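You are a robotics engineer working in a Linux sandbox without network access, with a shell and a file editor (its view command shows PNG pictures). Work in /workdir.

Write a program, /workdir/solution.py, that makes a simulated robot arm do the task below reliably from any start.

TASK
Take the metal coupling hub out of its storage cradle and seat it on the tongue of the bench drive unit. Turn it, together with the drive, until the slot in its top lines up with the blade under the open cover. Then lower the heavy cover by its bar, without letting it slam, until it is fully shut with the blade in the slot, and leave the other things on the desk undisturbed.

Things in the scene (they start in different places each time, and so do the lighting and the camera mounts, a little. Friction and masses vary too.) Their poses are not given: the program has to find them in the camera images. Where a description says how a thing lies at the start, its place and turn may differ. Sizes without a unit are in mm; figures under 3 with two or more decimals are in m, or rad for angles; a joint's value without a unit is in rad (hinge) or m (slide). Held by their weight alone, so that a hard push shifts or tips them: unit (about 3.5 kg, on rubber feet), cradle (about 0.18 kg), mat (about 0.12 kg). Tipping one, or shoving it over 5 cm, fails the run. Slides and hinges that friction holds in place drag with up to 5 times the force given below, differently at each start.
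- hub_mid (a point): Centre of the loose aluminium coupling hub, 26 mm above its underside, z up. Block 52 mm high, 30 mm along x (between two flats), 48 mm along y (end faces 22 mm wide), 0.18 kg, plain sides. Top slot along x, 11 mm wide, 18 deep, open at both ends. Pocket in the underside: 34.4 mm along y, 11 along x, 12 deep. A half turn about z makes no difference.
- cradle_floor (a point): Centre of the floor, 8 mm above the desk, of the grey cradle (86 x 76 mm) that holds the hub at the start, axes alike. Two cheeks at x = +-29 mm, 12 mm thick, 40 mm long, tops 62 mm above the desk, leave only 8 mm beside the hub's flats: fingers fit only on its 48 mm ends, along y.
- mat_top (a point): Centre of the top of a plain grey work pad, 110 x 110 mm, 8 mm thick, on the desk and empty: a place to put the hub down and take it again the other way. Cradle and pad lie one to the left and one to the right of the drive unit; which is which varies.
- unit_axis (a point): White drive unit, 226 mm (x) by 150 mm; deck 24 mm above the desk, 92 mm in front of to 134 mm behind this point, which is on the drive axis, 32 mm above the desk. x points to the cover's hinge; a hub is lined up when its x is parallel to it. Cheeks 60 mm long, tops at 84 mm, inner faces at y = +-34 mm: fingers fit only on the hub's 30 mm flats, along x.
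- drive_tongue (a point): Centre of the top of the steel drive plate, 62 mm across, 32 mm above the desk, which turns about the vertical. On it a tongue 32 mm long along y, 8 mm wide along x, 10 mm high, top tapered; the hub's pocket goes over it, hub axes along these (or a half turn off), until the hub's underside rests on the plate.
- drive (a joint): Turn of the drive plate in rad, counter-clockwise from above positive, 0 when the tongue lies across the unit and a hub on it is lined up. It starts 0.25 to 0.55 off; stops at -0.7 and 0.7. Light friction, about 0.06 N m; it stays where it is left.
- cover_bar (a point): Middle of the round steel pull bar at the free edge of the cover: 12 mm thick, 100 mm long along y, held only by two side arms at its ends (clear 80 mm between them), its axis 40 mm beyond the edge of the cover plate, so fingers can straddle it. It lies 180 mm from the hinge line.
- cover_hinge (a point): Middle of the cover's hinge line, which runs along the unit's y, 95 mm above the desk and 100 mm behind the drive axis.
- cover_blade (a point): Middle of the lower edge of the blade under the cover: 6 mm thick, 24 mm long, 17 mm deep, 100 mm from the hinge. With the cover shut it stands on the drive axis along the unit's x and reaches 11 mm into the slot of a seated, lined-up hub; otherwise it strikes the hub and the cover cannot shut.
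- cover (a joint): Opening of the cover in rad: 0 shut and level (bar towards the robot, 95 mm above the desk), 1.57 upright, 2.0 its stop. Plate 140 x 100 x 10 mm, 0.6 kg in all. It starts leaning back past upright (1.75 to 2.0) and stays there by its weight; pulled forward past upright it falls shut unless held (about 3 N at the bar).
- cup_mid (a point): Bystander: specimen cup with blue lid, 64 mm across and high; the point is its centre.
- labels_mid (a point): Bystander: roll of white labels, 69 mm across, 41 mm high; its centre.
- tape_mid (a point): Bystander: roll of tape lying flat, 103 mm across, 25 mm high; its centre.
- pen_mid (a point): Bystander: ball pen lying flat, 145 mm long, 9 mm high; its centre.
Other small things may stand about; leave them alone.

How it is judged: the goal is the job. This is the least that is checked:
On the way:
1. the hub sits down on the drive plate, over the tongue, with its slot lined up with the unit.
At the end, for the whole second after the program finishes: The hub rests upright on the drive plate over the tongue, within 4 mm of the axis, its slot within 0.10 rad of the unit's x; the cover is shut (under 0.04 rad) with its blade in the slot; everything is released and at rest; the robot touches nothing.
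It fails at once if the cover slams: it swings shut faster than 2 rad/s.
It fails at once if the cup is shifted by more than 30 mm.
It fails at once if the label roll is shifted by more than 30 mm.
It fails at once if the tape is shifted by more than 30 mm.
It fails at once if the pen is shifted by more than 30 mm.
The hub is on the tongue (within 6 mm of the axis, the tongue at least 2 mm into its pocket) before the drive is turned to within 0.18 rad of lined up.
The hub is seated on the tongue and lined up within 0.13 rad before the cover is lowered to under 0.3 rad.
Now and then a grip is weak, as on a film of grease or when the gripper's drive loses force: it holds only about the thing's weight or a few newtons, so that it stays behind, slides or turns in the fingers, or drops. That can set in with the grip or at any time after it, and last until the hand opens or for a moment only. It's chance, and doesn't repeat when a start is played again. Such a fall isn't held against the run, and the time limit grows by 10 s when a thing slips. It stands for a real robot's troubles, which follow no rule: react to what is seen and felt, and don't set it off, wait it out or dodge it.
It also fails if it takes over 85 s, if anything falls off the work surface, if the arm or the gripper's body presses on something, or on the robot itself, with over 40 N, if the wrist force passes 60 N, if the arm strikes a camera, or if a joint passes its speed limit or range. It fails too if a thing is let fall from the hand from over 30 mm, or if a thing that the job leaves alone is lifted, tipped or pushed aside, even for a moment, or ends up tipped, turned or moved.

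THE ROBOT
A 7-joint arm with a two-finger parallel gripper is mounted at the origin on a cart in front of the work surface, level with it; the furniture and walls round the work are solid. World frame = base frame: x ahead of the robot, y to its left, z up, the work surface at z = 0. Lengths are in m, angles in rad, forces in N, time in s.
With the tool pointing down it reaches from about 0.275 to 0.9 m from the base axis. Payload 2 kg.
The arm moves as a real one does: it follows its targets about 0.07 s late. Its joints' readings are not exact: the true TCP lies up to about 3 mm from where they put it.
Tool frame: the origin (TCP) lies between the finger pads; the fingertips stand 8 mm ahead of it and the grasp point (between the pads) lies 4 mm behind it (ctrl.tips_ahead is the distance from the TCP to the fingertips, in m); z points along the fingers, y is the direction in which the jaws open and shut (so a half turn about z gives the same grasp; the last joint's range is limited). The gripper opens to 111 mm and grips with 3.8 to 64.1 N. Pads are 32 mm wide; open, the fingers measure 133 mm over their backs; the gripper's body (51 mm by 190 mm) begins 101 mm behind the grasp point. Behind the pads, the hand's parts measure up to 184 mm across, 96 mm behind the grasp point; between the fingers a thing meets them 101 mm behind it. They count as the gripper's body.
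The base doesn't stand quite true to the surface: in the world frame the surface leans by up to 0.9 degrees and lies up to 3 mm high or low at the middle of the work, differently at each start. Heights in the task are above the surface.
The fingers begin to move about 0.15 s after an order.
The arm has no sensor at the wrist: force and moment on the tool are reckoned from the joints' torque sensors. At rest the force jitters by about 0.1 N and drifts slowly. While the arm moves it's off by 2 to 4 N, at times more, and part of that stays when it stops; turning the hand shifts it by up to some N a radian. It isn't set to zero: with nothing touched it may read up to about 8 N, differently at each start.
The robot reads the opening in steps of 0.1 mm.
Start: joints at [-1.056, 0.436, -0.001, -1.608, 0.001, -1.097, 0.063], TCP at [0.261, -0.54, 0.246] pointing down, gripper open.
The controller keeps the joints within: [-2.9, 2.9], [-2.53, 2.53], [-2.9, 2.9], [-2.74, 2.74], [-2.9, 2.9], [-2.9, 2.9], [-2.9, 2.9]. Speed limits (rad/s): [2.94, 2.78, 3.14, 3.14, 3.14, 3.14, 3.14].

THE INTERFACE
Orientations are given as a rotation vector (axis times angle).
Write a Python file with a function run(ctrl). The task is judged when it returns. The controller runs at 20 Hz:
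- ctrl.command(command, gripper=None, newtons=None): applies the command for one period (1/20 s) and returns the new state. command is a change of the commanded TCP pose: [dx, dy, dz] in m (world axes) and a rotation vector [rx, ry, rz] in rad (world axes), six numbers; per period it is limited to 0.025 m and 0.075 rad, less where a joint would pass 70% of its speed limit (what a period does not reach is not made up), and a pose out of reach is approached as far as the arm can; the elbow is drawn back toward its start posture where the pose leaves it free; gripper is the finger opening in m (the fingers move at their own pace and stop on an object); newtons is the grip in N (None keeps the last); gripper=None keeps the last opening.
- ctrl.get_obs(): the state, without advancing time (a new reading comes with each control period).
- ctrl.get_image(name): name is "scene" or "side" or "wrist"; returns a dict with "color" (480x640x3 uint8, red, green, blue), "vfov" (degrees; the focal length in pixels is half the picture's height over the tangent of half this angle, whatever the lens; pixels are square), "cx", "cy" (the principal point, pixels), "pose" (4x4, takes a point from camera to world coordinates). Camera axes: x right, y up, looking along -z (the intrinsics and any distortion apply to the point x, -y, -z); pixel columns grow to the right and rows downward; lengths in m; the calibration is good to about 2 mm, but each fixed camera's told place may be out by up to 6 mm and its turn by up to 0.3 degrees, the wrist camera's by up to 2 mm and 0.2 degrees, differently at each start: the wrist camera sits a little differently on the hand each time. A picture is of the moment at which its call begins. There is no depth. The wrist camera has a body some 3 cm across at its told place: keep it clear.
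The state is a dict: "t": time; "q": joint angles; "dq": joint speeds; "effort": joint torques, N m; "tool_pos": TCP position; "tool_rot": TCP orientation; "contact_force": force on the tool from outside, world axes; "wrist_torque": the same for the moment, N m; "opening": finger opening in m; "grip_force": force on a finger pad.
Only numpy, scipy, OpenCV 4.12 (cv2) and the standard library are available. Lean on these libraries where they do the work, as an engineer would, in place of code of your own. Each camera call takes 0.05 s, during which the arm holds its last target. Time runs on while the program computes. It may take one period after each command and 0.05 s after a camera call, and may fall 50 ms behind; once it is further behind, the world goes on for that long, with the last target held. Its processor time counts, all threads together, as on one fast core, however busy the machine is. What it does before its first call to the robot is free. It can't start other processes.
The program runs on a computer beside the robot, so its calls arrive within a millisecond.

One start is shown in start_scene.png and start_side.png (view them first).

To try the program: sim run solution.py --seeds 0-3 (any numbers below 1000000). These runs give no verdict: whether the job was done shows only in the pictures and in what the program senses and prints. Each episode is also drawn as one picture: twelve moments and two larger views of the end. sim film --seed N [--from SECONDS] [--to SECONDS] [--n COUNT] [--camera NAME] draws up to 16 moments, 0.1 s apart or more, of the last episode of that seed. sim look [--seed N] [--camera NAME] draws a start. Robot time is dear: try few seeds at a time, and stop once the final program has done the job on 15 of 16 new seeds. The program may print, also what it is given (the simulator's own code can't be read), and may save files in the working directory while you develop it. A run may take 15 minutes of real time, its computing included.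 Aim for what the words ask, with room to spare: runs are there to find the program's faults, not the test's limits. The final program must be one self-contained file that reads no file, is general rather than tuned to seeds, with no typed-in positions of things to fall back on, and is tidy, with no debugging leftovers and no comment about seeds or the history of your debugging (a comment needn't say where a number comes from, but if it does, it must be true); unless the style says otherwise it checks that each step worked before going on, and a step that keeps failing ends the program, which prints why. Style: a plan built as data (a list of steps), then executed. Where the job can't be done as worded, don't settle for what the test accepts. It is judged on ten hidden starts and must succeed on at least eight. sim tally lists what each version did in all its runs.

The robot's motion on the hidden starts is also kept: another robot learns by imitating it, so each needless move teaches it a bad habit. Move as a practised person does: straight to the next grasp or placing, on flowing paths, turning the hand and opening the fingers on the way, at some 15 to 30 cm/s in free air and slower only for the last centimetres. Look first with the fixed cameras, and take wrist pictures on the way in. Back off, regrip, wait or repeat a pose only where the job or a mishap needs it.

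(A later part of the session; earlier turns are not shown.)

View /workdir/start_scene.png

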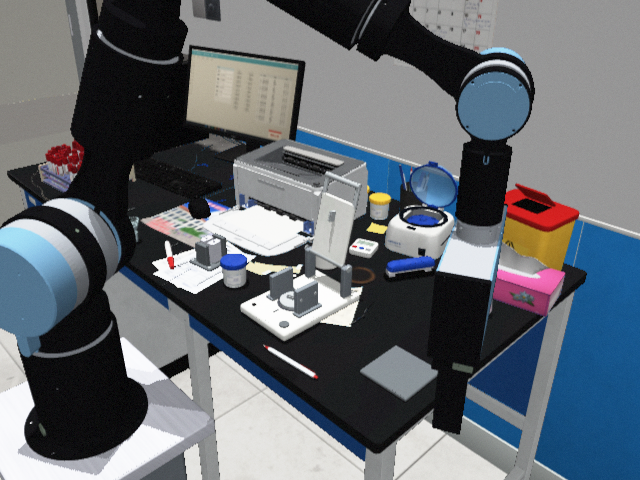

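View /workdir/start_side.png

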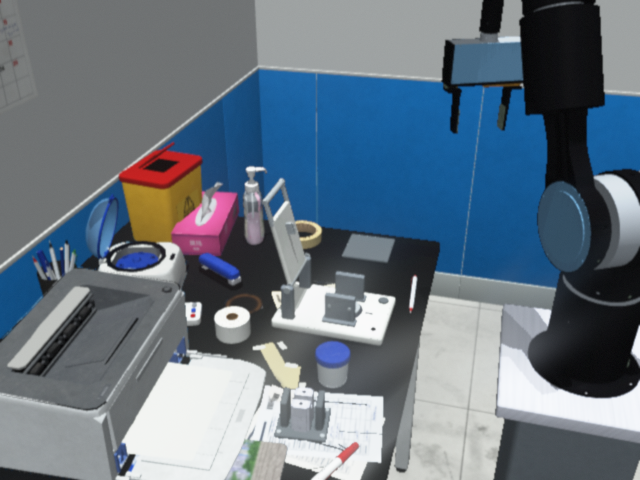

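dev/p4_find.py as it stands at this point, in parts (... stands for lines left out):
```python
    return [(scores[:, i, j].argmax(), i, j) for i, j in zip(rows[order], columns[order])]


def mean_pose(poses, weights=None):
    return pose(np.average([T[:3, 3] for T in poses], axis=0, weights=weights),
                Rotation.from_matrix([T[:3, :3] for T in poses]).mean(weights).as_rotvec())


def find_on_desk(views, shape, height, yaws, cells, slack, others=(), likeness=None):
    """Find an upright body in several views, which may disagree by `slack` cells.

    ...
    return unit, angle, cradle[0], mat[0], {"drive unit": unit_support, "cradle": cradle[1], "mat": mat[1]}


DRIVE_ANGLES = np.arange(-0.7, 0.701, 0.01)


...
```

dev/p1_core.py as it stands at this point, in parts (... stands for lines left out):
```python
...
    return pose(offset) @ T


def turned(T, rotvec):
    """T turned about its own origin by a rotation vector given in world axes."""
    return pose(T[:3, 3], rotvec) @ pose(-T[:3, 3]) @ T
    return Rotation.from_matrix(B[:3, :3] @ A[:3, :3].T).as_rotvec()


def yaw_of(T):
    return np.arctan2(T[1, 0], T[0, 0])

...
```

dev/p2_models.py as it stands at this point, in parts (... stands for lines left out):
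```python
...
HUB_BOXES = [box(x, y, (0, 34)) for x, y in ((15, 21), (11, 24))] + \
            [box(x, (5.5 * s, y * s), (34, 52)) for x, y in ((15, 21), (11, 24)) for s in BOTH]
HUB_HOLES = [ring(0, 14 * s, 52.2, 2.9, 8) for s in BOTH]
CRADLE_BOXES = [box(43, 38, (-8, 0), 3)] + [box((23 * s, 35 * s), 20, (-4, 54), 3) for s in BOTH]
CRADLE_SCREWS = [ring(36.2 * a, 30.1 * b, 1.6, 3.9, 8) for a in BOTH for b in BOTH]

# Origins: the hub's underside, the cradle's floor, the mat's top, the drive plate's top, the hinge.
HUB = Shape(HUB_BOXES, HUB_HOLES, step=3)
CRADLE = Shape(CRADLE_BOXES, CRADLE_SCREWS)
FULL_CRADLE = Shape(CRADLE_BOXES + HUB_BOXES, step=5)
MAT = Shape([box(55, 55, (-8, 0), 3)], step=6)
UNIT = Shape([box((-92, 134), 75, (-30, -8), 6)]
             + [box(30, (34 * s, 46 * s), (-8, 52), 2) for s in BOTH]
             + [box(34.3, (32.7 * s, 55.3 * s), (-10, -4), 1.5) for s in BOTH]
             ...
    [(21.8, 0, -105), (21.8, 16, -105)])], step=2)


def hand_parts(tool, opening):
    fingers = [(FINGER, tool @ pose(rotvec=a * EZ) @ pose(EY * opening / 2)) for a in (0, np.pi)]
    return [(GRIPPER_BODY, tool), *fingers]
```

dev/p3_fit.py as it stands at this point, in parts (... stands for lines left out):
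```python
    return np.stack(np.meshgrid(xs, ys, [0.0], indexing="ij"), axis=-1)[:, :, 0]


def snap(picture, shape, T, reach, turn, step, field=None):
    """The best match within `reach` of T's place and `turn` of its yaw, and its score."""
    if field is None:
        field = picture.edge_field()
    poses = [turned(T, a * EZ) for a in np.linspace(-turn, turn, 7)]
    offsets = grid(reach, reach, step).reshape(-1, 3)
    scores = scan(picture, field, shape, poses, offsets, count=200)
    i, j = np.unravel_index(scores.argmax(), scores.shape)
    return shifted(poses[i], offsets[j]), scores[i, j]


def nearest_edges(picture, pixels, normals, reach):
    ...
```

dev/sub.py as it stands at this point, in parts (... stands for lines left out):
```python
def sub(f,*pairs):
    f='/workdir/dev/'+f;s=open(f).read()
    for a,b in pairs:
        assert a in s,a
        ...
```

```bash
cd /workdir; python3 - <<'E'
import sys;sys.path.insert(0,'dev')
from sub import sub
s=open('dev/p4_find.py').read()
a=s.index("def mean_pose");b=s.index("def find_on_desk");mp=s[a:b];s=s[:a]+s[b:]
s=s.replace('''DRIVE_ANGLES =''','''def find_cup(pictures):
    """The centre of the cup's lid: the place at its height where both fixed cameras see blue."""
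    cells = grid(0.18, 0.40, 0.005) + (0.49, 0, 0.064)
    colours = [picture.sample(picture.project(cells)) for picture in pictures]
    blue = np.all([c[..., 2] > 1.6 * c[..., 1] + 15 for c in colours], axis=0)
    return cells.reshape(-1, 3)[cv2.GaussianBlur(blue.astype(np.float32), (0, 0), 4).argmax()]


DRIVE_ANGLES =''',1)
s+='''
# The ways the hub can rest, about its middle, and how high the middle then lies. Lying, its top points along x.
UPRIGHT = (pose(), 0.026)
UPSIDE_DOWN = (pose(rotvec=np.pi * EX), 0.026)
LYING = [(pose(rotvec=np.pi / 2 * EY) @ pose(rotvec=k * np.pi / 2 * EZ), (0.015, 0.024)[k % 2]) for k in range(4)]
HUB_MIDDLE = pose(0.026 * EZ)


def resting_hub(place, yaw, rest):
    attitude, height = rest
    return pose(place + height * EZ, yaw * EZ) @ attitude @ inverse(HUB_MIDDLE)


def tipped_hub(hub, rotvec):
    return turned(hub @ HUB_MIDDLE, rotvec) @ inverse(HUB_MIDDLE)


def search_hub(pictures, place, reach, others):
    """Find the hub, in any attitude, on the desk or the unit's deck near a place. Returns pose and support."""
    picture = pictures[-1]
    field = picture.edge_field()
    for shape, T in others:
        for pixel in picture.project(shape.outline(T, picture)[0]):
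            cv2.circle(field, np.clip(pixel, -9, 999).astype(int), 3, (0, 0), -1)

    def matches(poses, cells, count):
        scores = scan(picture, field, HUB, poses, cells.reshape(-1, 3), 80).reshape(-1, *cells.shape[:2])
        return [fit(pictures, HUB, shifted(poses[k], cells[i, j]), [0.01] * 3 + [0.1] * 3, others, (5, 4, 3, 2, 2))
                for k, i, j in peaks(scores, count)]

    found = []
    for rest, floor in itertools.product((UPRIGHT, UPSIDE_DOWN, *LYING[:2]), (0.004, 0.030)):
        yaws = np.arange(18 if abs(rest[0][2, 2]) > 0.5 else 36) * np.pi / 18
        poses = [resting_hub(np.r_[place[:2], floor], yaw, rest) for yaw in yaws]
        found += matches(poses, grid(reach, reach, reach / 42), 4)
    found.sort(key=lambda match: -match[1])
    if found[0][1] < 0.75:                  # it may be leaning on something
        for hub, _ in found[:8]:
            poses = [tipped_hub(hub, tip) for tip in grid(0.5, 0.5, 0.25).reshape(-1, 3)]
            found += matches(poses, grid(0.012, 0.012, 0.002), 2)
        found.sort(key=lambda match: -match[1])
    return max((fit(pictures, HUB, hub, [0.01] * 3 + [0.1] * 3, others, (3, 2, 2)) for hub, _ in found[:6]),
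               key=lambda match: match[1])

'''
open('dev/p4_find.py','w').write(s)
sub('p1_core.py',("def turned(T","def raised(T, dz):\n    return shifted(T, dz * EZ)\n\n\ndef at_height(T, z):\n    return raised(T, z - T[2, 3])\n\n\ndef turned(T"),("def yaw_of",mp+"def yaw_of"))
sub('p2_models.py',("HUB = Shape(HUB_BOXES, HUB_HOLES, step=3)","HUB = Shape(HUB_BOXES, [*HUB_HOLES, HUB_POCKET], step=3)\nHOLES = Shape([], HUB_HOLES, step=0.6)"),
("CRADLE_BOXES =","HUB_POCKET = [(5.5 * a, 17.2 * b, -0.1) for a, b in ((1, 1), (1, -1), (-1, -1), (-1, 1), (1, 1))]\nCRADLE_BOXES ="),
("\ndef hand_parts","\ndef hand_parts"))
sub('p3_fit.py',('''def snap(picture, shape, T, reach, turn, step, field=None):
    """The best match within `reach` of T's place and `turn` of its yaw, and its score."""
    if field is None:
        field = picture.edge_field()
    poses = [turned(T, a * EZ) for a in np.linspace(-turn, turn, 7)]
    offsets = grid(reach, reach, step).reshape(-1, 3)
    scores = scan(picture, field, shape, poses, offsets, count=200)
    i, j = np.unravel_index(scores.argmax(), scores.shape)
    return shifted(poses[i], offsets[j]), scores[i, j]
''','''def snap(picture, shape, T, reach, turn, step, others=()):
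    """The best match within `reach` of T's place and `turn` of its yaw."""
    poses = [turned(T, a * EZ) for a in np.linspace(-turn, turn, 7)]
    offsets = grid(reach, reach, step).reshape(-1, 3)
    scores = scan(picture, picture.edge_field(others), shape, poses, offsets, count=200)
    i, j = np.unravel_index(scores.argmax(), scores.shape)
    return shifted(poses[i], offsets[j])
'''))
E
cat > dev/p5_arm.py <<'E'

# ---------------------------------------------------------------- the arm

PERIOD = 0.05
FAST, BRISK, NEAR, CREEP = 0.27, 0.20, 0.15, 0.010      # m/s, from free air down to feeling for contact
SPIN = 1.25                                             # rad/s
BLEND = 6                                               # periods over which starts, stops and corners are rounded
DOWNWARD = pose(rotvec=np.pi * EX)


class Trouble(Exception):
    """A step did not work."""


def require(condition, complaint):
    if not condition:
        raise Trouble(complaint)


def way(start, goal, speed=FAST, spin=SPIN, vias=()):
    """Poses, one per period, from start to goal through the via points, turning evenly on the way."""
    points = np.array([start[:3, 3], *vias, goal[:3, 3]])
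    along = np.r_[0, np.cumsum(np.linalg.norm(np.diff(points, axis=0), axis=1))]
    turn = turn_between(start, goal)
    count = max(1, int(np.ceil(max(along[-1] / speed, np.linalg.norm(turn) / spin) / PERIOD)))
    return [shifted(turned(start, turn * s), [np.interp(s * along[-1], along, c) for c in points.T] - points[0])
            for s in np.arange(1, count + 1) / count]


def easing(start, end, top_speed):
    """Heights above an expected contact, one per period, slowing to a creep just before it."""
    heights = [start]
    while heights[-1] > end:
        heights.append(heights[-1] - PERIOD * np.clip(7 * (heights[-1] - 1.5 * MM), CREEP, top_speed))
    return heights[1:]


def comfortable(tool):
    """Whether the arm, roughly modelled, takes a pose clear of its joint limits and of a straight wrist."""
    shoulder, upper_arm, forearm, hand = 0.308, 0.528, 0.422, 0.347
    x, y, z = apply(tool, -hand * EZ) - shoulder * EZ
    cosine = (x * x + y * y + z * z - upper_arm ** 2 - forearm ** 2) / (2 * upper_arm * forearm)
    elbow = np.arccos(np.clip(cosine, -1, 1))
    pitch = np.arctan2(np.hypot(x, y), z) + np.arctan2(upper_arm * np.sin(elbow), forearm + upper_arm * cosine)
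    wrist = pose(rotvec=-pitch * EY) @ pose(rotvec=-np.arctan2(y, x) * EZ) @ tool
    roll, bend, twist = Rotation.from_matrix(wrist[:3, :3]).as_euler("ZYZ")
    return 0.5 < elbow < 2.6 and bend > 0.2 and abs(roll) < 1.9 and abs(wrap(twist + np.pi)) < 2.75


def reachable(start, goal):
    return all(comfortable(T) for T in way(start, goal, 10 * FAST, 4 * SPIN)[::-1])


def hand_touches(tool, opening, obstacles):
    """Whether fingers, gripper body, camera or wrist come within 2 mm of an edge of the (shape, pose) pairs."""
    half = opening / MM / 2
    parts = [*(box(16, (half * s, (half + 11) * s), (-100, 8)) for s in BOTH), box(26, 95, (-215, -100)),
             box((48, 84), (-26, 10), (-206, -170)), box(65, 65, (-420, -215))]
    for shape, T in obstacles:
        points, margin = apply(inverse(tool) @ T, shape.centres), shape.radii + 2 * MM
        if any(np.all((points > low - margin) & (points < high + margin), axis=1).any() for low, high, _ in parts):
            return True
    return False


class Arm:
    """Flowing motion: a lead pose runs along straight legs and the hand follows its running mean."""

    def __init__(self, ctrl):
        self.ctrl = ctrl
        self.state = ctrl.get_obs()
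        self.sent = self.tool
        self.trail = deque([self.sent] * BLEND, maxlen=BLEND)
        self.trim = np.zeros(3)
        self.jaws = self.newtons = None
        self.gripped_width = None
        self.told_mount, self.mount = self.calibrate_camera()

    @property
    def tool(self):
        return pose(self.state["tool_pos"], self.state["tool_rot"])

    @property
    def lead(self):
        return self.trail[-1]

    @property
    def lift_force(self):
        return self.state["contact_force"][2]

    @property
    def opening(self):
        return self.state["opening"]

    def tick(self, lead=None, exact=False):
        """One control period. `exact` also trims away the arm's sideways tracking error."""
        self.trail.append(self.lead if lead is None else lead)
        target = mean_pose(self.trail)
        if exact:
            self.trim[:2] += 0.15 * np.clip((target - self.tool)[:2, 3], -0.5 * MM, 0.5 * MM)
        target = shifted(target, self.trim)
        change = np.r_[target[:3, 3] - self.sent[:3, 3], turn_between(self.sent, target)]
        self.state = self.ctrl.command(change, self.jaws, self.newtons)
        self.sent = target
        if self.gripped_width and self.opening < 0.6 * self.gripped_width:
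            self.gripped_width = None
            raise Trouble("it slipped out of the fingers")

    def move(self, goal, speed=FAST, spin=SPIN):
        """Run the lead to the goal. The hand is still under way, so the next move joins on smoothly."""
        for lead in way(self.lead, goal, speed, spin):
            self.tick(lead)

    def coast(self, periods=BLEND):
        for _ in range(periods):
            self.tick()

    def halt(self, at):
        self.trail.extend([at] * BLEND)

    def arrive(self):
        """Come to rest, and make up whatever the controller has cut from the way."""
        goal = self.lead
        self.coast(BLEND + 2)
        if len(way(self.tool, goal, 0.1, 0.4)) > 1:
            self.sent = self.tool
            self.halt(self.sent)
            self.move(goal, NEAR, SPIN / 2)
            self.coast()

    def feel_down(self, leads, exact=False, newtons=4.0):
        """Follow the lead poses until something bears the hand up; says whether it did."""
        recent = deque([self.lift_force], maxlen=8)
        for lead in leads + leads[-1:] * BLEND:
            self.tick(lead, exact)
            if self.lift_force - np.median(recent) > newtons:
                self.halt(at_height(mean_pose(self.trail), self.tool[2, 3]))
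                return True
            recent.append(self.lift_force)
        return False

    def grip(self, width, newtons):
        """Close on a thing of the given width; a grip that feels weak is taken afresh."""
        for _ in range(3):
            self.jaws, self.newtons = 0.0, newtons
            for n in range(30):
                before = self.opening
                self.tick()
                if n > 3 and abs(self.opening - before) < 0.3 * MM:
                    break
            require(abs(self.opening - width) < 3 * MM,
                    f"the fingers closed to {self.opening / MM:.0f} mm instead of {width / MM:.0f}")
            if self.state["grip_force"] > 0.6 * newtons:
                self.gripped_width = width
                return
            print('  WEAK at grip', self.state["grip_force"]) #DBG
            self.release(width + 0.012)
        raise Trouble("the grip stays weak")

    def release(self, opening):
        """Open the fingers, and return as soon as they are parting."""
        self.gripped_width, self.jaws = None, opening
        free = min(self.opening + 4 * MM, opening - MM)
        for _ in range(30):
            if self.opening >= free:
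                return
            self.tick()
        raise Trouble("the fingers do not open")

    def calibrate_camera(self):
        """The wrist camera's told mount, and its true one, found from its view of the open fingers."""
        shot = self.ctrl.get_image("wrist")
        told = inverse(self.tool) @ shot["pose"]
        picture = Picture(shot, told)
        seen = snap(picture, OPEN_HAND, pose(), 3 * MM, 0, 0.5 * MM)
        seen, support = fit([picture], OPEN_HAND, seen, [0.002] * 3 + [0.001] * 3, reaches=(4, 3, 2, 2))
        print('cal', show(seen), round(support, 2)) #DBG
        return told, inverse(seen) @ told if support > 0.5 else told

    def picture(self, name="wrist"):
        shot = self.ctrl.get_image(name)
        tool, camera = self.tool, shot["pose"]
        if name == "wrist":
            tool = camera @ inverse(self.told_mount)
            camera = tool @ self.mount
        return Picture(shot, camera, tool, hand_parts(tool, self.opening))

E
cat > dev/p6_job.py <<'E'

# ---------------------------------------------------------------- the job

HUB_SIZE = HUB_WIDTH, HUB_LENGTH, HUB_HEIGHT = 0.030, 0.048, 0.052
CARRY_GRIP, TURN_GRIP, BAR_GRIP = 25.0, 40.0, 18.0      # N
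CARRY_HEIGHT = 0.145                        # TCP above the desk: the hub clears the unit's cheeks
BAR_RADIUS, BAR_WIDTH = 0.180, 0.012
BAR_DEPTH = 0.010                           # the gripped bar lies this far behind the TCP
STEEP_COVER = 1.85                          # below this angle the blade comes close to an upright gripper's body
TONGUE_CLEAR = 0.005                        # evidence from which the drive's angle is trusted
SEAT_OFFSETS = MM * np.array([(0, 0), (0, 1.3), (0, -1.3), (1.6, 0), (-1.6, 0),
                              (1.6, 1.6), (-1.6, 1.6), (-1.6, -1.6), (1.6, -1.6)])
# (x, |y|) in the unit's frame: at carrying height the TCP stays in front of this line round the open cover.
FENCE = np.array([(-0.03, 0.04), (0.0, 0.09), (0.04, 0.13), (0.07, 0.15), (0.12, 0.16)])


def ends_grasp(hub):
    return hub @ pose(0.032 * EZ) @ DOWNWARD


def hand_down(position, heading):
    return pose(position, heading * EZ) @ DOWNWARD


def facing(T, yaw):
    """T or its half turn, whichever is nearer to the yaw."""
    return T if abs(wrap(yaw_of(T) - yaw)) < np.pi / 2 else T @ pose(rotvec=np.pi * EZ)


class Job:
    """What is known of the scene, and the steps that act on it."""

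    def __init__(self, ctrl):
        self.arm = Arm(ctrl)
        self.unit = self.cradle = self.mat = self.cup = None
        self.cover = None                   # its angle
        self.hub = None                     # where the hub last rested
        self.held = None                    # its pose in the tool frame while it is gripped
        self.side = None                    # +1 or -1: the way along y from the mat to the unit
        self.tongue = np.zeros_like(DRIVE_ANGLES)

    # ------------------------------------------------------------ what is known

    @property
    def drive(self):
        return DRIVE_ANGLES[self.tongue.argmax()]

    @property
    def fixtures(self):
        return [(UNIT, self.unit), (COVER, cover_pose(self.unit, self.cover)), (CRADLE, self.cradle), (CUP, self.cup)]

    def hub_pose(self, tool):
        return self.hub if self.held is None else tool @ self.held

    def hub_on_drive(self):
        """The hub's distance from the drive axis, its height above the plate, its lean and its turn."""
        hub = inverse(self.unit) @ self.hub_pose(self.arm.tool)
        return np.hypot(*hub[:2, 3]), hub[2, 3], np.arccos(min(hub[2, 2], 1)), wrap(yaw_of(hub), np.pi)

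    def hub_is_seated(self):
        off_axis, height, lean, _ = self.hub_on_drive()
        return off_axis < 0.0035 and abs(height) < 0.0035 and lean < 0.08

    def hub_is_lined_up(self):
        return self.hub_is_seated() and abs(self.hub_on_drive()[3]) < 0.04

    # ------------------------------------------------------------ looking

    def see_held_hub(self, picture):
        """Measure how the hub lies in the hand. If its two holes are not where expected, it has slid."""
        guess, jaw_axis = picture.tool @ self.held, np.abs(self.held[1, :3])
        freedom = np.r_[0.003 - 0.002 * jaw_axis, 0.003 + 0.012 * jaw_axis + 0.01 * EZ]
        hub, support = fit([picture], HUB, guess, freedom)
        if support < 0.5 or fit([picture], HOLES, hub, np.zeros(6), reaches=(2,))[1] < 0.6:
            print('   wide in-hand search', round(support, 2), fit([picture], HOLES, hub, np.zeros(6), reaches=(2,))[1]) #DBG
            poses = [tipped_hub(guess, a * picture.tool[:3, 1]) for a in np.arange(-0.8, 0.81, 0.1)]
            cells = (grid(0.016, 0.026, 0.001) + 0.008 * EY)[..., [0, 2, 1]] @ picture.tool[:3, :3].T
            scores = scan(picture, picture.edge_field(), HUB, poses, cells.reshape(-1, 3))
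            found = [fit([picture], HUB, shifted(poses[k], cells[i, j]), freedom + np.r_[0, 0, 0, 0.1 * jaw_axis])
                     for k, i, j in peaks(scores.reshape(-1, *cells.shape[:2]), 5)]
            hub, support = max([(hub, support + 0.03), *found], key=lambda match: match[1])
        note('held', picture, HUB, hub, support, inverse(picture.tool) @ hub) #DBG
        require(support > 0.4, "the hub has shifted in the fingers and cannot be made out")
        self.held = inverse(picture.tool) @ hub

    def see_unit(self, picture, freedom=(0.002, 0.002, 0.001, 0.002, 0.002, 0.01)):
        others = [(COVER, cover_pose(self.unit, self.cover)), (HUB, self.hub_pose(picture.tool))]
        unit, support = fit([picture], UNIT, self.unit, freedom, others)
        note('unit', picture, UNIT, unit, support) #DBG
        if support > 0.5:
            self.unit = unit
        return support > 0.5

    def see_drive(self, picture):
        hub = [(HUB, self.hub_pose(picture.tool))]
        self.unit = snap(picture, UNIT, self.unit, 0.014, 0.045, 0.002, hub)
        if self.see_unit(picture, [0.005] * 3 + [0.008, 0.008, 0.05]):
            e = tongue_evidence(picture, self.unit, hub); print('   tongue', DRIVE_ANGLES[e.argmax()].round(2), e.max().round(3)) #DBG
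            self.tongue += tongue_evidence(picture, self.unit, hub)

    def see_cover(self, pictures, angles):
        poses = [cover_pose(self.unit, a) for a in angles]
        scores = sum(scan(p, p.edge_field(), COVER, poses, np.zeros((1, 3)), 200) for p in pictures)
        cover, support = fit(pictures, COVER, poses[scores.argmax()], [0, 0, 0, 0, 0.05, 0], [(UNIT, self.unit)])
        note('cover', pictures[0], COVER, cover, support); print('   angle', round(cover_angle(self.unit, cover), 3)) #DBG
        require(support > 0.3, "the cover cannot be made out")
        self.cover = cover_angle(self.unit, cover)

    # ------------------------------------------------------------ ways and poses

    def travel(self, goal, look=None, when=None):
        """Go to a pose at carrying height, round the front of the open cover.

        `look` is given one wrist picture, as soon as `when` holds for the TCP in the unit's frame.
        """
        arm, to_unit = self.arm, inverse(self.unit)

        def detour(a, b):
            posts = [(x, y * s) for x, y in FENCE for s in BOTH if (y * s - a[1]) * (y * s - b[1]) < -1e-6]
            passes = [(a + (b - a) * (y - a[1]) / (b[1] - a[1]), x) for x, y in posts]
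            via, x = max(passes, key=lambda p: p[0][0] - p[1], default=(a, np.inf))
            if via[0] <= x:
                return []
            via[0] = x
            return [*detour(a, via), via, *detour(via, b)]

        start, end = (apply(to_unit, T[:3, 3]) for T in (arm.lead, goal))
        vias = detour(start, end)
        if look and start[1] * end[1] < 0:
            crossing = start + (end - start) * start[1] / (start[1] - end[1])
            if crossing[0] < -0.10:         # too far in front for the camera to see the tongue
                vias = [np.r_[-0.10, crossing[1:]]]
        for lead in way(arm.lead, goal, vias=[apply(self.unit, via) for via in vias]):
            arm.tick(lead)
            if look and when(apply(to_unit, arm.tool[:3, 3])):
                look(arm.picture())
                look = None

    def rise(self):
        self.arm.move(at_height(self.arm.lead, max(CARRY_HEIGHT, self.arm.lead[2, 3])))

    def sidestep(self, tool):
        """The small shift away from the unit that keeps the gripper's body 1 cm from the cover's side."""
        body = apply(inverse(self.unit) @ tool, grid(0.025, 0.095, 0.005).reshape(-1, 3))
        gap = np.abs(body[body[:, 0] > 0.09, 1]).min(initial=1) - 0.05
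        return np.clip(0.010 - gap, 0, 0.012) * np.sign(body[:, 1].mean()) * self.unit[:3, 1]

    def flats_grasp(self, hub):
        """Tool pose on the hub's flats, camera towards the unit. By a steep cover the hand leans past the blade."""
        lean = -0.3 * np.sign(self.drive) if self.cover < STEEP_COVER else 0.0
        grip_point = (0, 0.010 * lean, 0.032 + 0.012 * abs(lean))
        return hub @ pose(grip_point, lean * EX) @ hand_down((0, 0, 0), self.side * np.pi / 2)

    def over_drive(self, height, offset=(0, 0)):
        """The tool pose that holds the hub's pocket at a height over the drive plate, in line with the tongue."""
        return self.unit @ pose(height * EZ, self.drive * EZ) @ pose((*offset, 0)) @ inverse(self.held)

    def bar_grasp(self, angle):
        """Tool pose on the bar. As the cover comes down the hand tips forward, so that a pad bears the bar."""
        tip = np.interp(angle, (0.2, 1.7), (0.18, 0))
        bar = apply(cover_pose(pose(), angle), -BAR_RADIUS * EX)
        return self.unit @ pose(bar, -tip * EY) @ hand_down(-BAR_DEPTH * EZ, self.side * np.pi / 2)

    def close_on_hub(self, grasp, width, newtons):
        self.arm.grip(width, newtons)
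        self.held = inverse(grasp) @ self.hub
        self.held[1, 3] -= (self.held @ HUB_MIDDLE)[1, 3]       # the fingers centre it

    def carry_to_mat(self, yaw, rest):
        """Carry the held hub over and set it down, looking at the drive in passing."""
        arm = self.arm

        def over_mat(height):
            return resting_hub(self.mat[:3, 3] + height * EZ, yaw, rest) @ inverse(self.held)

        self.rise()
        self.travel(at_height(over_mat(0), CARRY_HEIGHT), self.see_drive, lambda p: abs(p[1]) < 0.012)
        arm.move(over_mat(0.075))
        picture = arm.picture()
        self.see_held_hub(picture)
        hub = [(HUB, self.hub_pose(picture.tool))]
        guess = snap(picture, MAT, self.mat, 0.018, 0.09, 0.002, hub)
        mat, support = fit([picture], MAT, guess, [0.005] * 3 + [0, 0, 0.1], hub)
        note('mat', picture, MAT, mat, support) #DBG
        if support > 0.5:
            self.mat = mat
        require(comfortable(over_mat(0)) and not hand_touches(over_mat(0), arm.opening, self.fixtures),
                "the hub has turned too far in the fingers")
        arm.move(over_mat(0.025), BRISK)
        heights = easing(0.025, -0.012, BRISK if support > 0.5 else 2 * CREEP)
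        if not arm.feel_down([over_mat(h) for h in heights]):
            self.see_held_hub(arm.picture())                    # weak fingers slide down a hub that stands
        print('   placed', show(arm.tool @ self.held), 'dz', round((arm.tool - over_mat(0))[2, 3] * 1e3, 1)) #DBG
        require(abs((arm.tool - over_mat(0))[2, 3]) < 0.010, "the hub has not come down on the mat")
        self.let_hub_go(0.026)

    def let_hub_go(self, room):
        self.hub, self.held = self.hub_pose(self.arm.tool), None
        self.arm.release(min(self.arm.opening + room, 0.1))

    # ------------------------------------------------------------ the steps of the job

    def look_over_desk(self):
        pictures = [self.arm.picture(name) for name in ("scene", "side")]
        self.unit, self.cover, self.cradle, self.mat, support = survey(pictures)
        print('  ', show(self.unit), round(self.cover, 2), show(self.cradle), show(self.mat)) #DBG
        for name, share in support.items():
            require(share > 0.3, f"the fixed cameras do not show the {name}")
        self.hub, self.cup = self.cradle, pose(find_cup(pictures))
        self.side = -np.sign(apply(inverse(self.unit), self.mat[:3, 3])[1])

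    def take_hub_from_cradle(self):
        arm = self.arm

        def grasp(hub):
            return shifted(ends_grasp(hub), self.sidestep(ends_grasp(hub)))

        arm.jaws = HUB_LENGTH + 0.028 + np.linalg.norm(self.sidestep(ends_grasp(self.hub)))
        self.travel(at_height(grasp(self.hub), CARRY_HEIGHT))
        arm.move(raised(grasp(self.hub), 0.080), BRISK)
        picture = arm.picture()
        guess = snap(picture, FULL_CRADLE, self.cradle, 0.022, 0.21, 0.002)
        cradle, support = fit([picture], CRADLE, guess, [0.005] * 3 + [0, 0, 0.1], [(HUB, guess)])
        note('cradle', picture, CRADLE, cradle, support) #DBG
        require(support > 0.45, "the wrist camera does not show the cradle")
        self.cradle = cradle
        arm.move(raised(grasp(cradle), 0.040), BRISK)
        picture = arm.picture()
        guess = snap(picture, HUB, cradle, 0.008, 0.12, 0.001)
        hub, support = fit([picture], HUB, guess, [0.003, 0.003, 0.001, 0, 0, 0.1], [(CRADLE, cradle)])
        note('hub', picture, HUB, hub, support) #DBG
        require(support > 0.45, "the wrist camera does not show the hub in the cradle")
        self.hub = hub
        arm.move(grasp(hub), NEAR)
        arm.coast(3)
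        self.close_on_hub(grasp(hub), HUB_LENGTH, CARRY_GRIP)

    def stand_hub_on_mat(self):
        self.carry_to_mat(yaw_of(self.unit), UPRIGHT)

    def take_hub_by_flats(self):
        """Turn the open fingers a quarter turn round the standing hub, and close them again."""
        arm = self.arm
        for lead in way(arm.lead, self.flats_grasp(self.hub))[:-4]:
            arm.tick(lead)
        picture = arm.picture()
        hub, support = fit([picture], HUB, self.hub, [0.003, 0.003, 0.001, 0.005, 0.005, 0.1])
        note('hub', picture, HUB, hub, support) #DBG
        require(support > 0.45, "the hub does not stand where it was put")
        self.hub = hub
        arm.move(self.flats_grasp(hub), NEAR)
        arm.coast(2)
        self.close_on_hub(arm.lead, HUB_WIDTH, TURN_GRIP)

    def seat_hub(self):
        arm = self.arm

        def sight():
            picture = arm.picture()
            self.see_held_hub(picture)
            self.see_unit(picture)

        self.rise()
        self.travel(self.over_drive(0.082), self.see_drive, lambda p: np.hypot(p[0], p[1]) < 0.084)
        require(self.tongue.max() > TONGUE_CLEAR, "the tongue cannot be made out")
        arm.move(self.over_drive(0.038), NEAR)
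        sight()
        for offset in SEAT_OFFSETS:
            require(self.held[2, 2] < -np.cos(0.42) and self.held[2, 3] < 0.054,
                    "the hub has moved too far in the fingers")
            arm.move(self.over_drive(0.016, offset), NEAR / 2)
            felt = arm.feel_down([self.over_drive(h, offset) for h in easing(0.016, -0.005, 2 * CREEP)], exact=True)
            print('   seated', felt, show(inverse(self.unit) @ arm.tool @ self.held)) #DBG
            if not (felt and self.hub_is_seated()):
                arm.coast(2)
                sight()
            if self.hub_is_seated():
                return
        raise Trouble("the pocket does not go over the tongue")

    def line_up_hub(self):
        arm = self.arm
        hub = self.hub_pose(arm.tool)
        goal = turned(hub, -self.hub_on_drive()[3] * self.unit[:3, 2]) @ inverse(hub) @ arm.lead
        arm.move(goal, spin=0.7)
        arm.coast(BLEND - 2)
        self.let_hub_go(0.014)
        self.hub = self.unit
        picture = arm.picture()
        self.see_unit(picture)
        self.hub, support = fit([picture], HUB, self.unit, [0.002, 0.002, 0.002, 0.005, 0.005, 0.1])
        note('hub', picture, HUB, self.hub, support, inverse(self.unit) @ self.hub) #DBG
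        require(support > 0.45 and self.hub_is_lined_up(), "the hub did not follow the hand")

    def take_bar(self):
        arm = self.arm
        arm.jaws = HUB_WIDTH + 0.014
        above = raised(self.bar_grasp(self.cover), 0.045)
        if arm.lead[2, 3] < 0.12:
            arm.move(at_height(arm.lead, 0.12), BRISK)
        vias = [at_height(arm.lead, 0.2)[:3, 3], above[:3, 3] - 0.065 * self.unit[:3, 0]]
        for lead in way(arm.lead, above, vias=[via for via in vias if via[2] > arm.lead[2, 3]]):
            arm.tick(lead)
        self.see_cover([arm.picture()], self.cover + np.arange(-0.09, 0.091, 0.01))
        arm.move(raised(self.bar_grasp(self.cover), 0.03), NEAR)
        arm.move(self.bar_grasp(self.cover), NEAR)
        arm.coast(2)
        arm.grip(BAR_WIDTH, BAR_GRIP)

    def lower_cover(self):
        arm = self.arm
        swing = [self.bar_grasp(a) for a in np.arange(self.cover, 0.3, -1.0 * PERIOD)]
        for lead in swing:
            arm.tick(lead)
        landing = [self.bar_grasp(h / BAR_RADIUS) for h in easing(0.3 * BAR_RADIUS, -0.010, 0.09)]
        felt = arm.feel_down(landing)
        gap = (arm.tool - self.bar_grasp(0))[2, 3]
        print('   landed', felt, round(gap * 1e3, 1)) #DBG
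        if felt and gap > 0.008:            # something is in the way: open the cover again
            for lead in (swing + landing)[::-1]:
                if lead[2, 3] > arm.lead[2, 3] or lead[2, 3] > 0.2:
                    arm.tick(lead)
            arm.coast()
            self.leave_bar()
            raise Trouble("the cover stopped short of shut")

    def leave_bar(self):
        self.arm.release(BAR_WIDTH + 0.016)
        self.arm.move(self.arm.lead @ pose(-0.06 * EZ), BRISK)

    def leave_cover_shut(self):
        self.leave_bar()
        self.arm.coast()
        self.see_cover([self.arm.picture()], np.arange(0, 0.3, 0.02))
        require(self.cover < 0.04, "the cover is not shut")

    # ------------------------------------------------------------ the steps after a mishap

    def put_hub_down(self):
        """Lower a badly held hub on to the mat by feel, however it lies in the hand."""
        arm = self.arm
        self.rise()
        above = shifted(arm.lead, np.r_[self.mat[:2, 3], CARRY_HEIGHT] - arm.lead[:3, 3])
        self.travel(above)
        arm.move(at_height(above, 0.080), NEAR)
        arm.feel_down(way(arm.lead, at_height(above, self.mat[2, 3] + 0.020), 2 * CREEP))
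        self.let_hub_go(0.026)

    def find_hub(self):
        """Look for the hub where it was last, then all round there. Returns how things stand."""
        arm, rested = self.arm, self.hub
        self.let_hub_go(0.014)
        self.rise()
        arm.jaws = 0.1
        arm.coast()
        picture = arm.picture()
        support = 0.0
        if np.linalg.norm((self.hub - rested)[:2, 3]) < 0.04:
            guess = snap(picture, HUB, rested, 0.012, 0.3, 0.0015)
            hub, support = fit([picture], HUB, guess, [0.003, 0.003, 0.002, 0.01, 0.01, 0.1], self.fixtures)
            note('quick', picture, HUB, hub, support) #DBG
        if support < 0.7:
            hub = self.search_desk((self.hub @ HUB_MIDDLE)[:3, 3])
        self.hub = hub
        if hub[2, 2] < np.cos(0.12):
            return "hub astray"
        self.hub = pose(hub[:3, 3], wrap(yaw_of(hub), np.pi) * EZ)
        if self.hub_is_lined_up():
            return "hub lined up"
        if self.hub_is_seated():
            return "hub seated"
        if np.linalg.norm((self.hub - self.cradle)[:3, 3]) < 0.009:
            return "hub in cradle"
        return "hub standing free" if self.tongue.max() > TONGUE_CLEAR and self.free_flats() else "hub astray"

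    def search_desk(self, place):
        """Take pairs of wrist pictures, first close over the place and then from higher up."""
        arm = self.arm
        for height, reach in ((0.16, 0.11), (0.30, 0.20)):
            pictures = []
            for offset in ((-0.07, 0.03 * self.side, 0), (-0.04, 0, 0)):
                spot = apply(inverse(self.unit), place) + offset
                spot[0] = min(spot[0], np.interp(abs(spot[1]), FENCE[:, 1], FENCE[:, 0], right=1))
                self.travel(at_height(self.unit @ hand_down(spot, 0), height))
                arm.arrive()
                pictures.append(arm.picture())
            hub, support = search_hub(pictures, place, reach, self.fixtures)
            note('search', pictures[0], HUB, hub, support); note('search', pictures[1], HUB, hub, support) #DBG
            if support > 0.58:
                self.hub = hub
                if np.linalg.norm((hub - self.unit)[:2, 3]) < 0.1:
                    self.see_unit(pictures[-1])
                return hub
        raise Trouble("the hub is nowhere to be seen")

    def free_flats(self):
        """The poses of the standing hub (a half turn apart) in which it can be taken straight to the drive."""
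        final = raised(self.flats_grasp(turned(self.unit, self.drive * EZ)), 0.08)
        return [hub for hub in (self.hub, turned(self.hub, np.pi * EZ))
                if not hand_touches(grasp := self.flats_grasp(hub), HUB_WIDTH + 0.010, self.fixtures)
                and reachable(self.arm.lead, grasp) and reachable(raised(grasp, 0.1), final)]

    def take_hub_from_above(self, grasp, width, newtons):
        arm = self.arm
        arm.jaws = width + 0.012
        self.travel(at_height(grasp, CARRY_HEIGHT))
        arm.move(raised(grasp, 0.05), BRISK)
        arm.arrive()
        require(not arm.feel_down(way(arm.lead, grasp, 0.04), newtons=6.0), "the fingers met something beside the hub")
        self.close_on_hub(grasp, width, newtons)

    def retake_hub_by_flats(self):
        self.hub = [*self.free_flats(), self.hub][0]
        self.take_hub_from_above(self.flats_grasp(self.hub), HUB_WIDTH, TURN_GRIP)

    def bring_hub_to_mat(self):
        """Pick up a stray hub and stand it on the mat; if that takes two goes, lay it there ready for the second."""
        outward = np.arctan2(self.mat[1, 3], self.mat[0, 3]) - self.side * np.pi / 2
        placings = [(0, yaw, UPRIGHT) for yaw in np.arange(16) * np.pi / 8]
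        placings += [(10, outward + a, rest) for a in (-0.3, 0, 0.3) for rest in LYING]
        options = []
        for axis, sign, pitch in itertools.product(range(3), BOTH, (0, -0.78, 0.78)):
            jaw = sign * self.hub[:3, axis]
            if abs(jaw[2]) > 0.7:
                continue
            grasp = pose((self.hub @ HUB_MIDDLE)[:3, 3] + 0.007 * EZ)
            across = unit_length(np.cross(EZ, jaw))
            grasp[:3, :3] = np.c_[across, jaw, np.cross(across, jaw)]
            grasp = grasp @ pose(rotvec=pitch * EY)
            if hand_touches(grasp, HUB_SIZE[axis] + 0.012, self.fixtures) or not reachable(self.arm.lead, grasp):
                continue
            for penalty, yaw, rest in placings:
                tool = resting_hub(self.mat[:3, 3], yaw, rest) @ inverse(self.hub) @ grasp
                if tool[2, 2] < -np.cos(0.9):
                    turns = sum(np.linalg.norm(turn_between(T, grasp)) for T in (self.arm.lead, tool))
                    options.append((penalty + turns + 2 * abs(pitch), grasp, axis, tool, yaw, rest))
        for _, grasp, axis, tool, yaw, rest in sorted(options, key=lambda option: option[0]):
            if self.can_carry(grasp, tool):
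                print('   bring', axis, show(grasp), show(tool), rest[1]) #DBG
                self.take_hub_from_above(grasp, HUB_SIZE[axis], CARRY_GRIP)
                self.carry_to_mat(yaw, rest)
                return
        raise Trouble("the hub lies where the fingers cannot get at it")

    def can_carry(self, grasp, placing):
        """Whether the arm gets to the grasp and on to the placing comfortably, with the hand touching nothing."""
        lifted, arriving = at_height(grasp, CARRY_HEIGHT), at_height(placing, CARRY_HEIGHT)
        poses = self.route(self.arm.lead, lifted) + way(lifted, grasp) + self.route(lifted, arriving) \
            + way(arriving, placing)
        return all(comfortable(T) and apply(T, -0.35 * EZ)[0] < 0.7 and not hand_touches(T, 0.04, self.fixtures)
                   for T in poses[::-3])

    def find_cover(self):
        """Draw back, and look down on the unit to see how far the cover is open. Returns how things stand."""
        arm = self.arm
        arm.release(BAR_WIDTH + 0.016)
        lookout = self.unit @ hand_down((0.05, -0.03 * self.side, 0.29), self.side * np.pi / 2)
        arm.move(at_height(arm.lead, min(arm.lead[2, 3] + 0.06, lookout[2, 3])), BRISK)
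        arm.move(lookout)
        arm.arrive()
        picture = arm.picture()
        self.see_cover([picture], np.arange(0, 2.02, 0.015))
        if self.cover < 0.04:
            return "cover shut"
        require(self.cover > 1.0, "the cover has come down on something")
        self.hub, support = fit([picture], HUB, snap(picture, HUB, self.unit, 0.002, 0.45, 0.001),
                                [0.002, 0.002, 0, 0, 0, 0.1], self.fixtures)
        note('hub', picture, HUB, self.hub, support, inverse(self.unit) @ self.hub) #DBG
        return "hub lined up" if support > 0.45 and abs(self.hub_on_drive()[3]) < 0.06 else "hub lost"


# ---------------------------------------------------------------- the plan

Step = namedtuple("Step", "name action if_failed")

LOOK = Step("look over the desk", Job.look_over_desk, "start")
TAKE = Step("take the hub from the cradle", Job.take_hub_from_cradle, "hub lost")
STAND = Step("stand the hub on the mat", Job.stand_hub_on_mat, "hub badly held")
REGRIP = Step("take the hub by its flats", Job.take_hub_by_flats, "hub lost")
SEAT = Step("seat the hub on the tongue", Job.seat_hub, "hub badly held")
LINE_UP = Step("turn the hub into line", Job.line_up_hub, "hub lost")
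TAKE_BAR = Step("take the cover's bar", Job.take_bar, "cover lost")
LOWER = Step("lower the cover", Job.lower_cover, "cover lost")
LEAVE = Step("leave the cover shut", Job.leave_cover_shut, "cover lost")
PUT_DOWN = Step("put the hub down", Job.put_hub_down, "hub lost")
FIND_HUB = Step("find the hub", Job.find_hub, "hub lost")
RETAKE = Step("take the hub again", Job.retake_hub_by_flats, "hub lost")
BRING = Step("bring the hub to the mat", Job.bring_hub_to_mat, "hub badly held")
FIND_COVER = Step("find the cover", Job.find_cover, "cover lost")

SHUT_COVER = [TAKE_BAR, LOWER, LEAVE]

# What remains to be done, by how things stand.
PLANS = {
    "start": [LOOK, TAKE, STAND, REGRIP, SEAT, LINE_UP, *SHUT_COVER],
    "hub in cradle": [TAKE, STAND, REGRIP, SEAT, LINE_UP, *SHUT_COVER],
    "hub standing free": [RETAKE, SEAT, LINE_UP, *SHUT_COVER],
    "hub seated": [RETAKE, LINE_UP, *SHUT_COVER],
    "hub lined up": SHUT_COVER,
    "hub badly held": [PUT_DOWN, FIND_HUB],
    "hub astray": [BRING, FIND_HUB],
    "hub lost": [FIND_HUB],
    "cover lost": [FIND_COVER],
    "cover shut": [],
}
MAX_FAILURES, MAX_STEPS = 3, 30


def run(ctrl):
    job = Job(ctrl)
    plan, failures = deque(PLANS["start"]), Counter()
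    for _ in range(MAX_STEPS):
        step = plan.popleft()
        print(f"{ctrl.get_obs()['t']:.2f} {step.name}"); ctrl.step, ctrl.job = step, job #DBG
        try:
            situation = step.action(job)
        except Trouble as trouble:
            print(f"Could not {step.name}: {trouble}.")
            failures[step] += 1
            if failures[step] == MAX_FAILURES:
                print("Giving up: this step keeps failing.")
                return
            situation = step.if_failed
            if situation == "hub badly held" and not job.arm.gripped_width:
                situation = "hub lost"
        if situation:
            plan = deque(PLANS[situation])
        if not plan:
            print("Done: the hub is seated and lined up, and the cover is shut.")
            return
    print("Giving up: too many mishaps.")
E
python3 - <<'E'
import sys;sys.path.insert(0,'/workdir/dev')
from sub import sub
sub('p2_models.py',("UNIT = Shape(","CUP = Shape([box(20, 20, (-64, 0))], [ring(0, 0, z, 36, 18) for z in (0, -20, -40)], step=8)\nUNIT = Shape("),
("the mat's top, the drive","the mat's and the cup's top, the drive"))
sub('p6_job.py',('''    def travel(self, goal, look=None, when=None):
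        """Go to a pose at carrying height, round the front of the open cover.

        `look` is given one wrist picture, as soon as `when` holds for the TCP in the unit's frame.
        """
        arm, to_unit = self.arm, inverse(self.unit)

''','''    def route(self, start, goal, past_drive=False):
        """The shortest way at carrying height round the front of the open cover."""

'''),
('''        start, end = (apply(to_unit, T[:3, 3]) for T in (arm.lead, goal))
        vias = detour(start, end)
        if look and start[1] * end[1] < 0:
            crossing = start + (end - start) * start[1] / (start[1] - end[1])
            if crossing[0] < -0.10:         # too far in front for the camera to see the tongue
                vias = [np.r_[-0.10, crossing[1:]]]
        for lead in way(arm.lead, goal, vias=[apply(self.unit, via) for via in vias]):
            arm.tick(lead)
            if look and when(apply(to_unit, arm.tool[:3, 3])):
                look(arm.picture())
                look = None
''','''        first, last = (apply(inverse(self.unit), T[:3, 3]) for T in (start, goal))
        vias = detour(first, last)
        if past_drive and first[1] * last[1] < -0.005:
            crossing = first + (last - first) * first[1] / (first[1] - last[1])
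            crossing[0] = np.clip(crossing[0], -0.10, -0.03)    # from here the camera sees the tongue
            vias = [*detour(first, crossing), crossing, *detour(crossing, last)]
        return way(start, goal, vias=[apply(self.unit, via) for via in vias])

    def travel(self, goal, viewpoint=None):
        """Follow the route, and look at the drive once `viewpoint` holds for the TCP in the unit's frame."""
        arm = self.arm
        for lead in self.route(arm.lead, goal, past_drive=viewpoint is not None):
            arm.tick(lead)
            if viewpoint and viewpoint(*apply(inverse(self.unit), arm.tool[:3, 3])[:2]):
                self.see_drive(arm.picture())
                viewpoint = None
'''),
("self.see_drive, lambda p: abs(p[1]) < 0.012","lambda x, y: abs(y) < 0.012 and x > -0.12"),
("self.see_drive, lambda p: np.hypot(p[0], p[1]) < 0.084","lambda x, y: np.hypot(x, y) < 0.084"),
("(-0.03, 0.04), (0.0, 0.09)","(0.005, 0.05), (0.012, 0.09)"),
('''def facing(T, yaw):
    """T or its half turn, whichever is nearer to the yaw."""
    return T if abs(wrap(yaw_of(T) - yaw)) < np.pi / 2 else T @ pose(rotvec=np.pi * EZ)


''',''),
("""        self.unit = snap(picture, UNIT, self.unit, 0.014, 0.045, 0.002, hub)
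        if self.see_unit(picture, [0.005] * 3 + [0.008, 0.008, 0.05]):""","""        guess = snap(picture, UNIT, self.unit, 0.014, 0.045, 0.002, hub)
        if self.see_unit(picture, guess, [0.005] * 3 + [0.008, 0.008, 0.05]):"""),
("def see_unit(self, picture, freedom","def see_unit(self, picture, guess=None, freedom"),
("fit([picture], UNIT, self.unit, freedom, others)","fit([picture], UNIT, self.unit if guess is None else guess, freedom, others)"))
E
sh dev/build.sh; cat > /tmp/k.py <<'E'
import sys;sys.path[:0]=['/workdir','/workdir/dev']
from solution import *
from u import load
for f in('r2','r5','r1'):
    log=load(f'/workdir/data/{f}.pkl')[0]
    print([(round(o['t'],1),o['q'][4:].round(2).tolist()) for o in log[::8] if not comfortable(pose(o['tool_pos'],o['tool_rot']))])
print([comfortable(hand_down((.5,0,.05),a)) for a in (-3,-2.6,0,2.6,3)])
E
python3 /tmp/k.py; sh dev/go.sh 0-3 | sed 's/tilt \[[-0. ]*\]//g'
```

```text
[]
[(19.1, [0.15, -0.15, -1.7]), (19.5, [0.17, -0.13, -1.72]), (19.9, [0.17, -0.14, -1.72])]
[]
[np.False_, np.True_, np.True_, np.True_, np.False_]
seed 0: ran (21.08 s, 0.48 s of it while the program computed)
  peaks (forces smoothed over 0.04 s; joint_speed as a share of its limit): {'wrist_N': 25.52, 'joint_speed': 0.38}
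  printed:
    cal [-1.   0.5 -0.3]  yaw -0.000 0.94
    0.05 look over the desk
        [0.62 0.31 0.53 0.15]
       [ 470.6 -110.7   32. ]  yaw -0.196 1.82 [ 543.2 -312.3    8. ]  yaw 0.539 [501.8 162.3   8. ]  yaw -0.526
    0.63 take the hub from the cradle
       cradle [ 546.7 -323.1    7.7]  yaw 0.526 sup 0.8
       hub [ 545.5 -323.8    7.9]  yaw 0.556 sup 0.72
    3.33 stand the hub on the mat
       unit [ 472.  -116.3   33.5] tilt [-0.001 -0.013] yaw -0.179 sup 0.87
       tongue 0.41 0.008
       held [ 0.5 -0.3 31.3] tilt [-0.006  0.001] yaw -0.006 sup 0.71
       mat [499.8 155.3  11.2]  yaw -0.529 sup 0.79
       placed [500.5 155.4  11.9] tilt [-0.002 -0.   ] yaw -0.196 dz 0.7
    7.23 take the hub by its flats
       hub [500.  155.5  11.7] tilt [ 0.003 -0.005] yaw -0.200 sup 0.79
    9.08 seat the hub on the tongue
       unit [ 472.4 -117.2   33.2] tilt [ 0.002 -0.012] yaw -0.180 sup 0.84
       tongue 0.41 0.039
       held [-13.5  -0.4  32.8] tilt [ 0.303 -0.   ] yaw -1.571 sup 0.71
       unit [ 471.8 -117.7   33.2] tilt [ 0.003 -0.011] yaw -0.181 sup 0.7
       seated True [ 0.1 -0.3  0.7]  yaw 0.410
    12.33 turn the hub into line
       unit [ 471.7 -117.7   32.3] tilt [ 0.004 -0.012] yaw -0.179 sup 0.75
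       hub [0.1 0.5 1.5] tilt [-0.001 -0.   ] yaw 0.029 sup 0.73
    13.38 take the cover's bar
       cover [ 570.3 -136.2   94.7] tilt [ 0.953 -0.17 ] yaw 2.921 sup 0.57
       angle 1.818
    15.58 lower the cover
       landed True -4.3
    18.88 leave the cover shut
       cover [ 570.3 -136.2   94.7] tilt [ 0.031 -0.017] yaw -0.179 sup 0.43
       angle 0.028
    Done: the hub is seated and lined up, and the cover is shut.
    key 473032
seed 1: ran (24.82 s, 0.52 s of it while the program computed)
  peaks (forces smoothed over 0.04 s; joint_speed as a share of its limit): {'wrist_N': 17.4, 'joint_speed': 0.37}
  printed:
    cal [-0.7 -1.5  0. ]  yaw -0.000 0.92
    0.05 look over the desk
        [0.67 0.29 0.64 0.28]
       [ 536.3 -106.6   32. ]  yaw 0.177 1.82 [ 423.7 -309.     8. ]  yaw -0.237 [436.5 218.    8. ]  yaw -0.063
    0.67 take the hub from the cradle
       cradle [ 425.1 -304.7    7.4]  yaw -0.219 sup 0.85
       hub [ 426.3 -306.1    8.7]  yaw -0.249 sup 0.77
    3.12 stand the hub on the mat
       unit [ 537.6 -102.1   31.8] tilt [ 0.003 -0.007] yaw 0.192 sup 0.91
       tongue 0.37 0.136
       held [ 0.6 -0.3 31.5] tilt [ 0.01 -0.  ] yaw -0.001 sup 0.75
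       mat [435.9 221.8   7.6]  yaw -0.058 sup 0.81
       placed [436.5 221.7   8.4] tilt [-0.002 -0.   ] yaw 0.177 dz 0.8
    7.07 take the hub by its flats
       hub [435.9 221.9   8. ] tilt [ 0.008 -0.002] yaw 0.179 sup 0.92
    8.92 seat the hub on the tongue
       unit [ 538.1 -103.1   31. ] tilt [ 0.013 -0.002] yaw 0.193 sup 0.86
       tongue 0.37 0.019
       held [-13.4  -0.4  33.5] tilt [ 0.301 -0.   ] yaw -1.570 sup 0.87
       unit [ 537.8 -103.6   31.9] tilt [ 0.013 -0.001] yaw 0.192 sup 0.68
       seated True [-0.  -0.5 -0.4] tilt [-0.001  0.001] yaw 0.369
    12.57 turn the hub into line
       unit [ 537.6 -103.7   30.7] tilt [ 0.014 -0.002] yaw 0.193 sup 0.81
       hub [0.  0.3 0.8] tilt [ 0.001 -0.001] yaw 0.042 sup 0.85
    Could not turn the hub into line: the hub did not follow the hand.
    13.57 find the hub
       quick [ 537.2 -103.    31.6] tilt [ 0.016 -0.002] yaw 0.234 sup 0.89
    14.27 take the hub again
    16.72 turn the hub into line
       unit [ 537.4 -104.    30. ] tilt [ 0.015 -0.001] yaw 0.194 sup 0.84
       hub [0.3 0.9 1.4] tilt [ 0.001 -0.002] yaw 0.035 sup 0.83
    17.27 take the cover's bar
       cover [636.5 -84.9  91.5] tilt [0.953 0.188] yaw -2.965 sup 0.58
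       angle 1.798
    19.47 lower the cover
       landed True -3.7
    22.67 leave the cover shut
       cover [636.5 -84.9  91.5] tilt [0.05  0.006] yaw 0.194 sup 0.43
       angle 0.036
    Done: the hub is seated and lined up, and the cover is shut.
    key 222972
seed 2: ran (21.45 s, 0.5 s of it while the program computed)
  peaks (forces smoothed over 0.04 s; joint_speed as a share of its limit): {'wrist_N': 19.97, 'joint_speed': 0.31}
  printed:
    cal [-1.4  0.2  0.5]  yaw 0.001 0.89
    0.05 look over the desk
        [0.6  0.31 0.64 0.36]
       [522.  -26.1  32. ]  yaw -0.166 1.85 [ 548.8 -253.4    8. ]  yaw -0.157 [456.7 171.7   8. ]  yaw -0.597
    0.65 take the hub from the cradle
       cradle [ 553.7 -264.     3.7]  yaw -0.135 sup 0.81
       hub [ 553.5 -266.     4. ]  yaw -0.097 sup 0.74
    3.50 stand the hub on the mat
       unit [522.1 -33.5  32.7] tilt [-0.001 -0.004] yaw -0.151 sup 0.8
       tongue 0.45 0.059
       held [ 0.7 -0.3 31.4] tilt [-0.001 -0.001] yaw 0.001 sup 0.79
       mat [454.5 164.    6.6]  yaw -0.578 sup 0.76
       placed [454.6 163.5   8.9] tilt [-0.002 -0.   ] yaw -0.166 dz 2.3
    7.10 take the hub by its flats
       hub [454.5 163.4   8.7] tilt [-0.    -0.006] yaw -0.168 sup 0.81
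    8.95 seat the hub on the tongue
       unit [523.2 -35.4  31.5] tilt [-0.001 -0.008] yaw -0.149 sup 0.81
       tongue 0.26 0.022
       held [-0.3 -0.3 32.4] tilt [0.008 0.   ] yaw -1.567 sup 0.87
       unit [522.2 -35.2  30.5] tilt [-0.001 -0.01 ] yaw -0.151 sup 0.83
       seated False [-0.   0.1 -5.2] tilt [-0.     0.001] yaw 0.450
       held [-0.3 -0.3 27. ] tilt [0.012 0.001] yaw -1.568 sup 0.88
       unit [522.2 -35.5  30.7] tilt [-0.002 -0.011] yaw -0.152 sup 0.79
    12.90 turn the hub into line
       unit [522.2 -35.5  30.3] tilt [-0.001 -0.012] yaw -0.153 sup 0.87
       hub [ 0. -0.  1.] tilt [ 0.    -0.001] yaw 0.033 sup 0.83
    14.00 take the cover's bar
       cover [620.9 -51.5  93.3] tilt [ 0.952 -0.143] yaw 2.945 sup 0.53
       angle 1.843
    16.25 lower the cover
       landed True -2.7
    19.30 leave the cover shut
       cover [620.9 -51.5  93.3] tilt [ 0.01  -0.014] yaw -0.152 sup 0.52
       angle 0.012
    Done: the hub is seated and lined up, and the cover is shut.
    key 540612
seed 3: ran (21.39 s, 0.54 s of it while the program computed)
  peaks (forces smoothed over 0.04 s; joint_speed as a share of its limit): {'wrist_N': 27.32, 'joint_speed': 0.3}
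  printed:
    cal [ 0.2 -0.1 -0.6]  yaw 0.000 0.93
    0.05 look over the desk
        [0.55 0.32 0.58 0.15]
       [456.9 -79.   32. ]  yaw 0.031 2.01 [ 560.5 -281.     8. ]  yaw -0.090 [417.  206.2   8. ]  yaw -0.260
    0.69 take the hub from the cradle
       cradle [ 565.6 -275.3    5.5]  yaw -0.129 sup 0.78
       hub [ 565.1 -275.3    5.3]  yaw -0.147 sup 0.58
    3.54 stand the hub on the mat
       unit [461.4 -71.3  28.6] tilt [-0.006 -0.008] yaw 0.046 sup 0.87
       tongue 0.44 0.008
       held [ 1.7 -0.3 31.8] tilt [-0.012  0.001] yaw -0.002 sup 0.71
       mat [420.6 214.4   4.9]  yaw -0.245 sup 0.81
       placed [420.8 213.9   5.2] tilt [-0.001  0.   ] yaw 0.031 dz 0.4
    7.59 take the hub by its flats
       hub [420.9 214.2   5. ] tilt [-0.01  -0.006] yaw 0.030 sup 0.77
    9.44 seat the hub on the tongue
       unit [462.5 -71.4  27.8] tilt [-0.014 -0.011] yaw 0.046 sup 0.86
       tongue 0.45 0.104
       held [-0.5 -0.3 32.7] tilt [ 0.006 -0.   ] yaw -1.571 sup 0.63
       unit [461.8 -71.9  28. ] tilt [-0.014 -0.01 ] yaw 0.046 sup 0.83
       seated True [ 0.1 -0.1  0.3] tilt [-0.001  0.001] yaw 0.450
    12.89 turn the hub into line
       unit [461.9 -72.3  27.7] tilt [-0.015 -0.01 ] yaw 0.045 sup 0.81
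       hub [-0.1  0.2  0.9] tilt [-0.001  0.001] yaw 0.019 sup 0.64
    13.99 take the cover's bar
       cover [560.9 -68.4  92.2] tilt [0.915 0.045] yaw -3.117 sup 0.56
       angle 1.998
    16.29 lower the cover
       landed True 0.9
    19.19 leave the cover shut
       cover [560.9 -68.4  92.2] tilt [ 0.007 -0.009] yaw 0.046 sup 0.48
       angle 0.021
    Done: the hub is seated and lined up, and the cover is shut.
    key 533580
seed 0 drawn, picture: /workdir/pics/film_50_0.png
seed 1 drawn, picture: /workdir/pics/film_50_1.png
seed 2 drawn, picture: /workdir/pics/film_50_2.png
seed 3 drawn, picture: /workdir/pics/film_50_3.png
4 run
```

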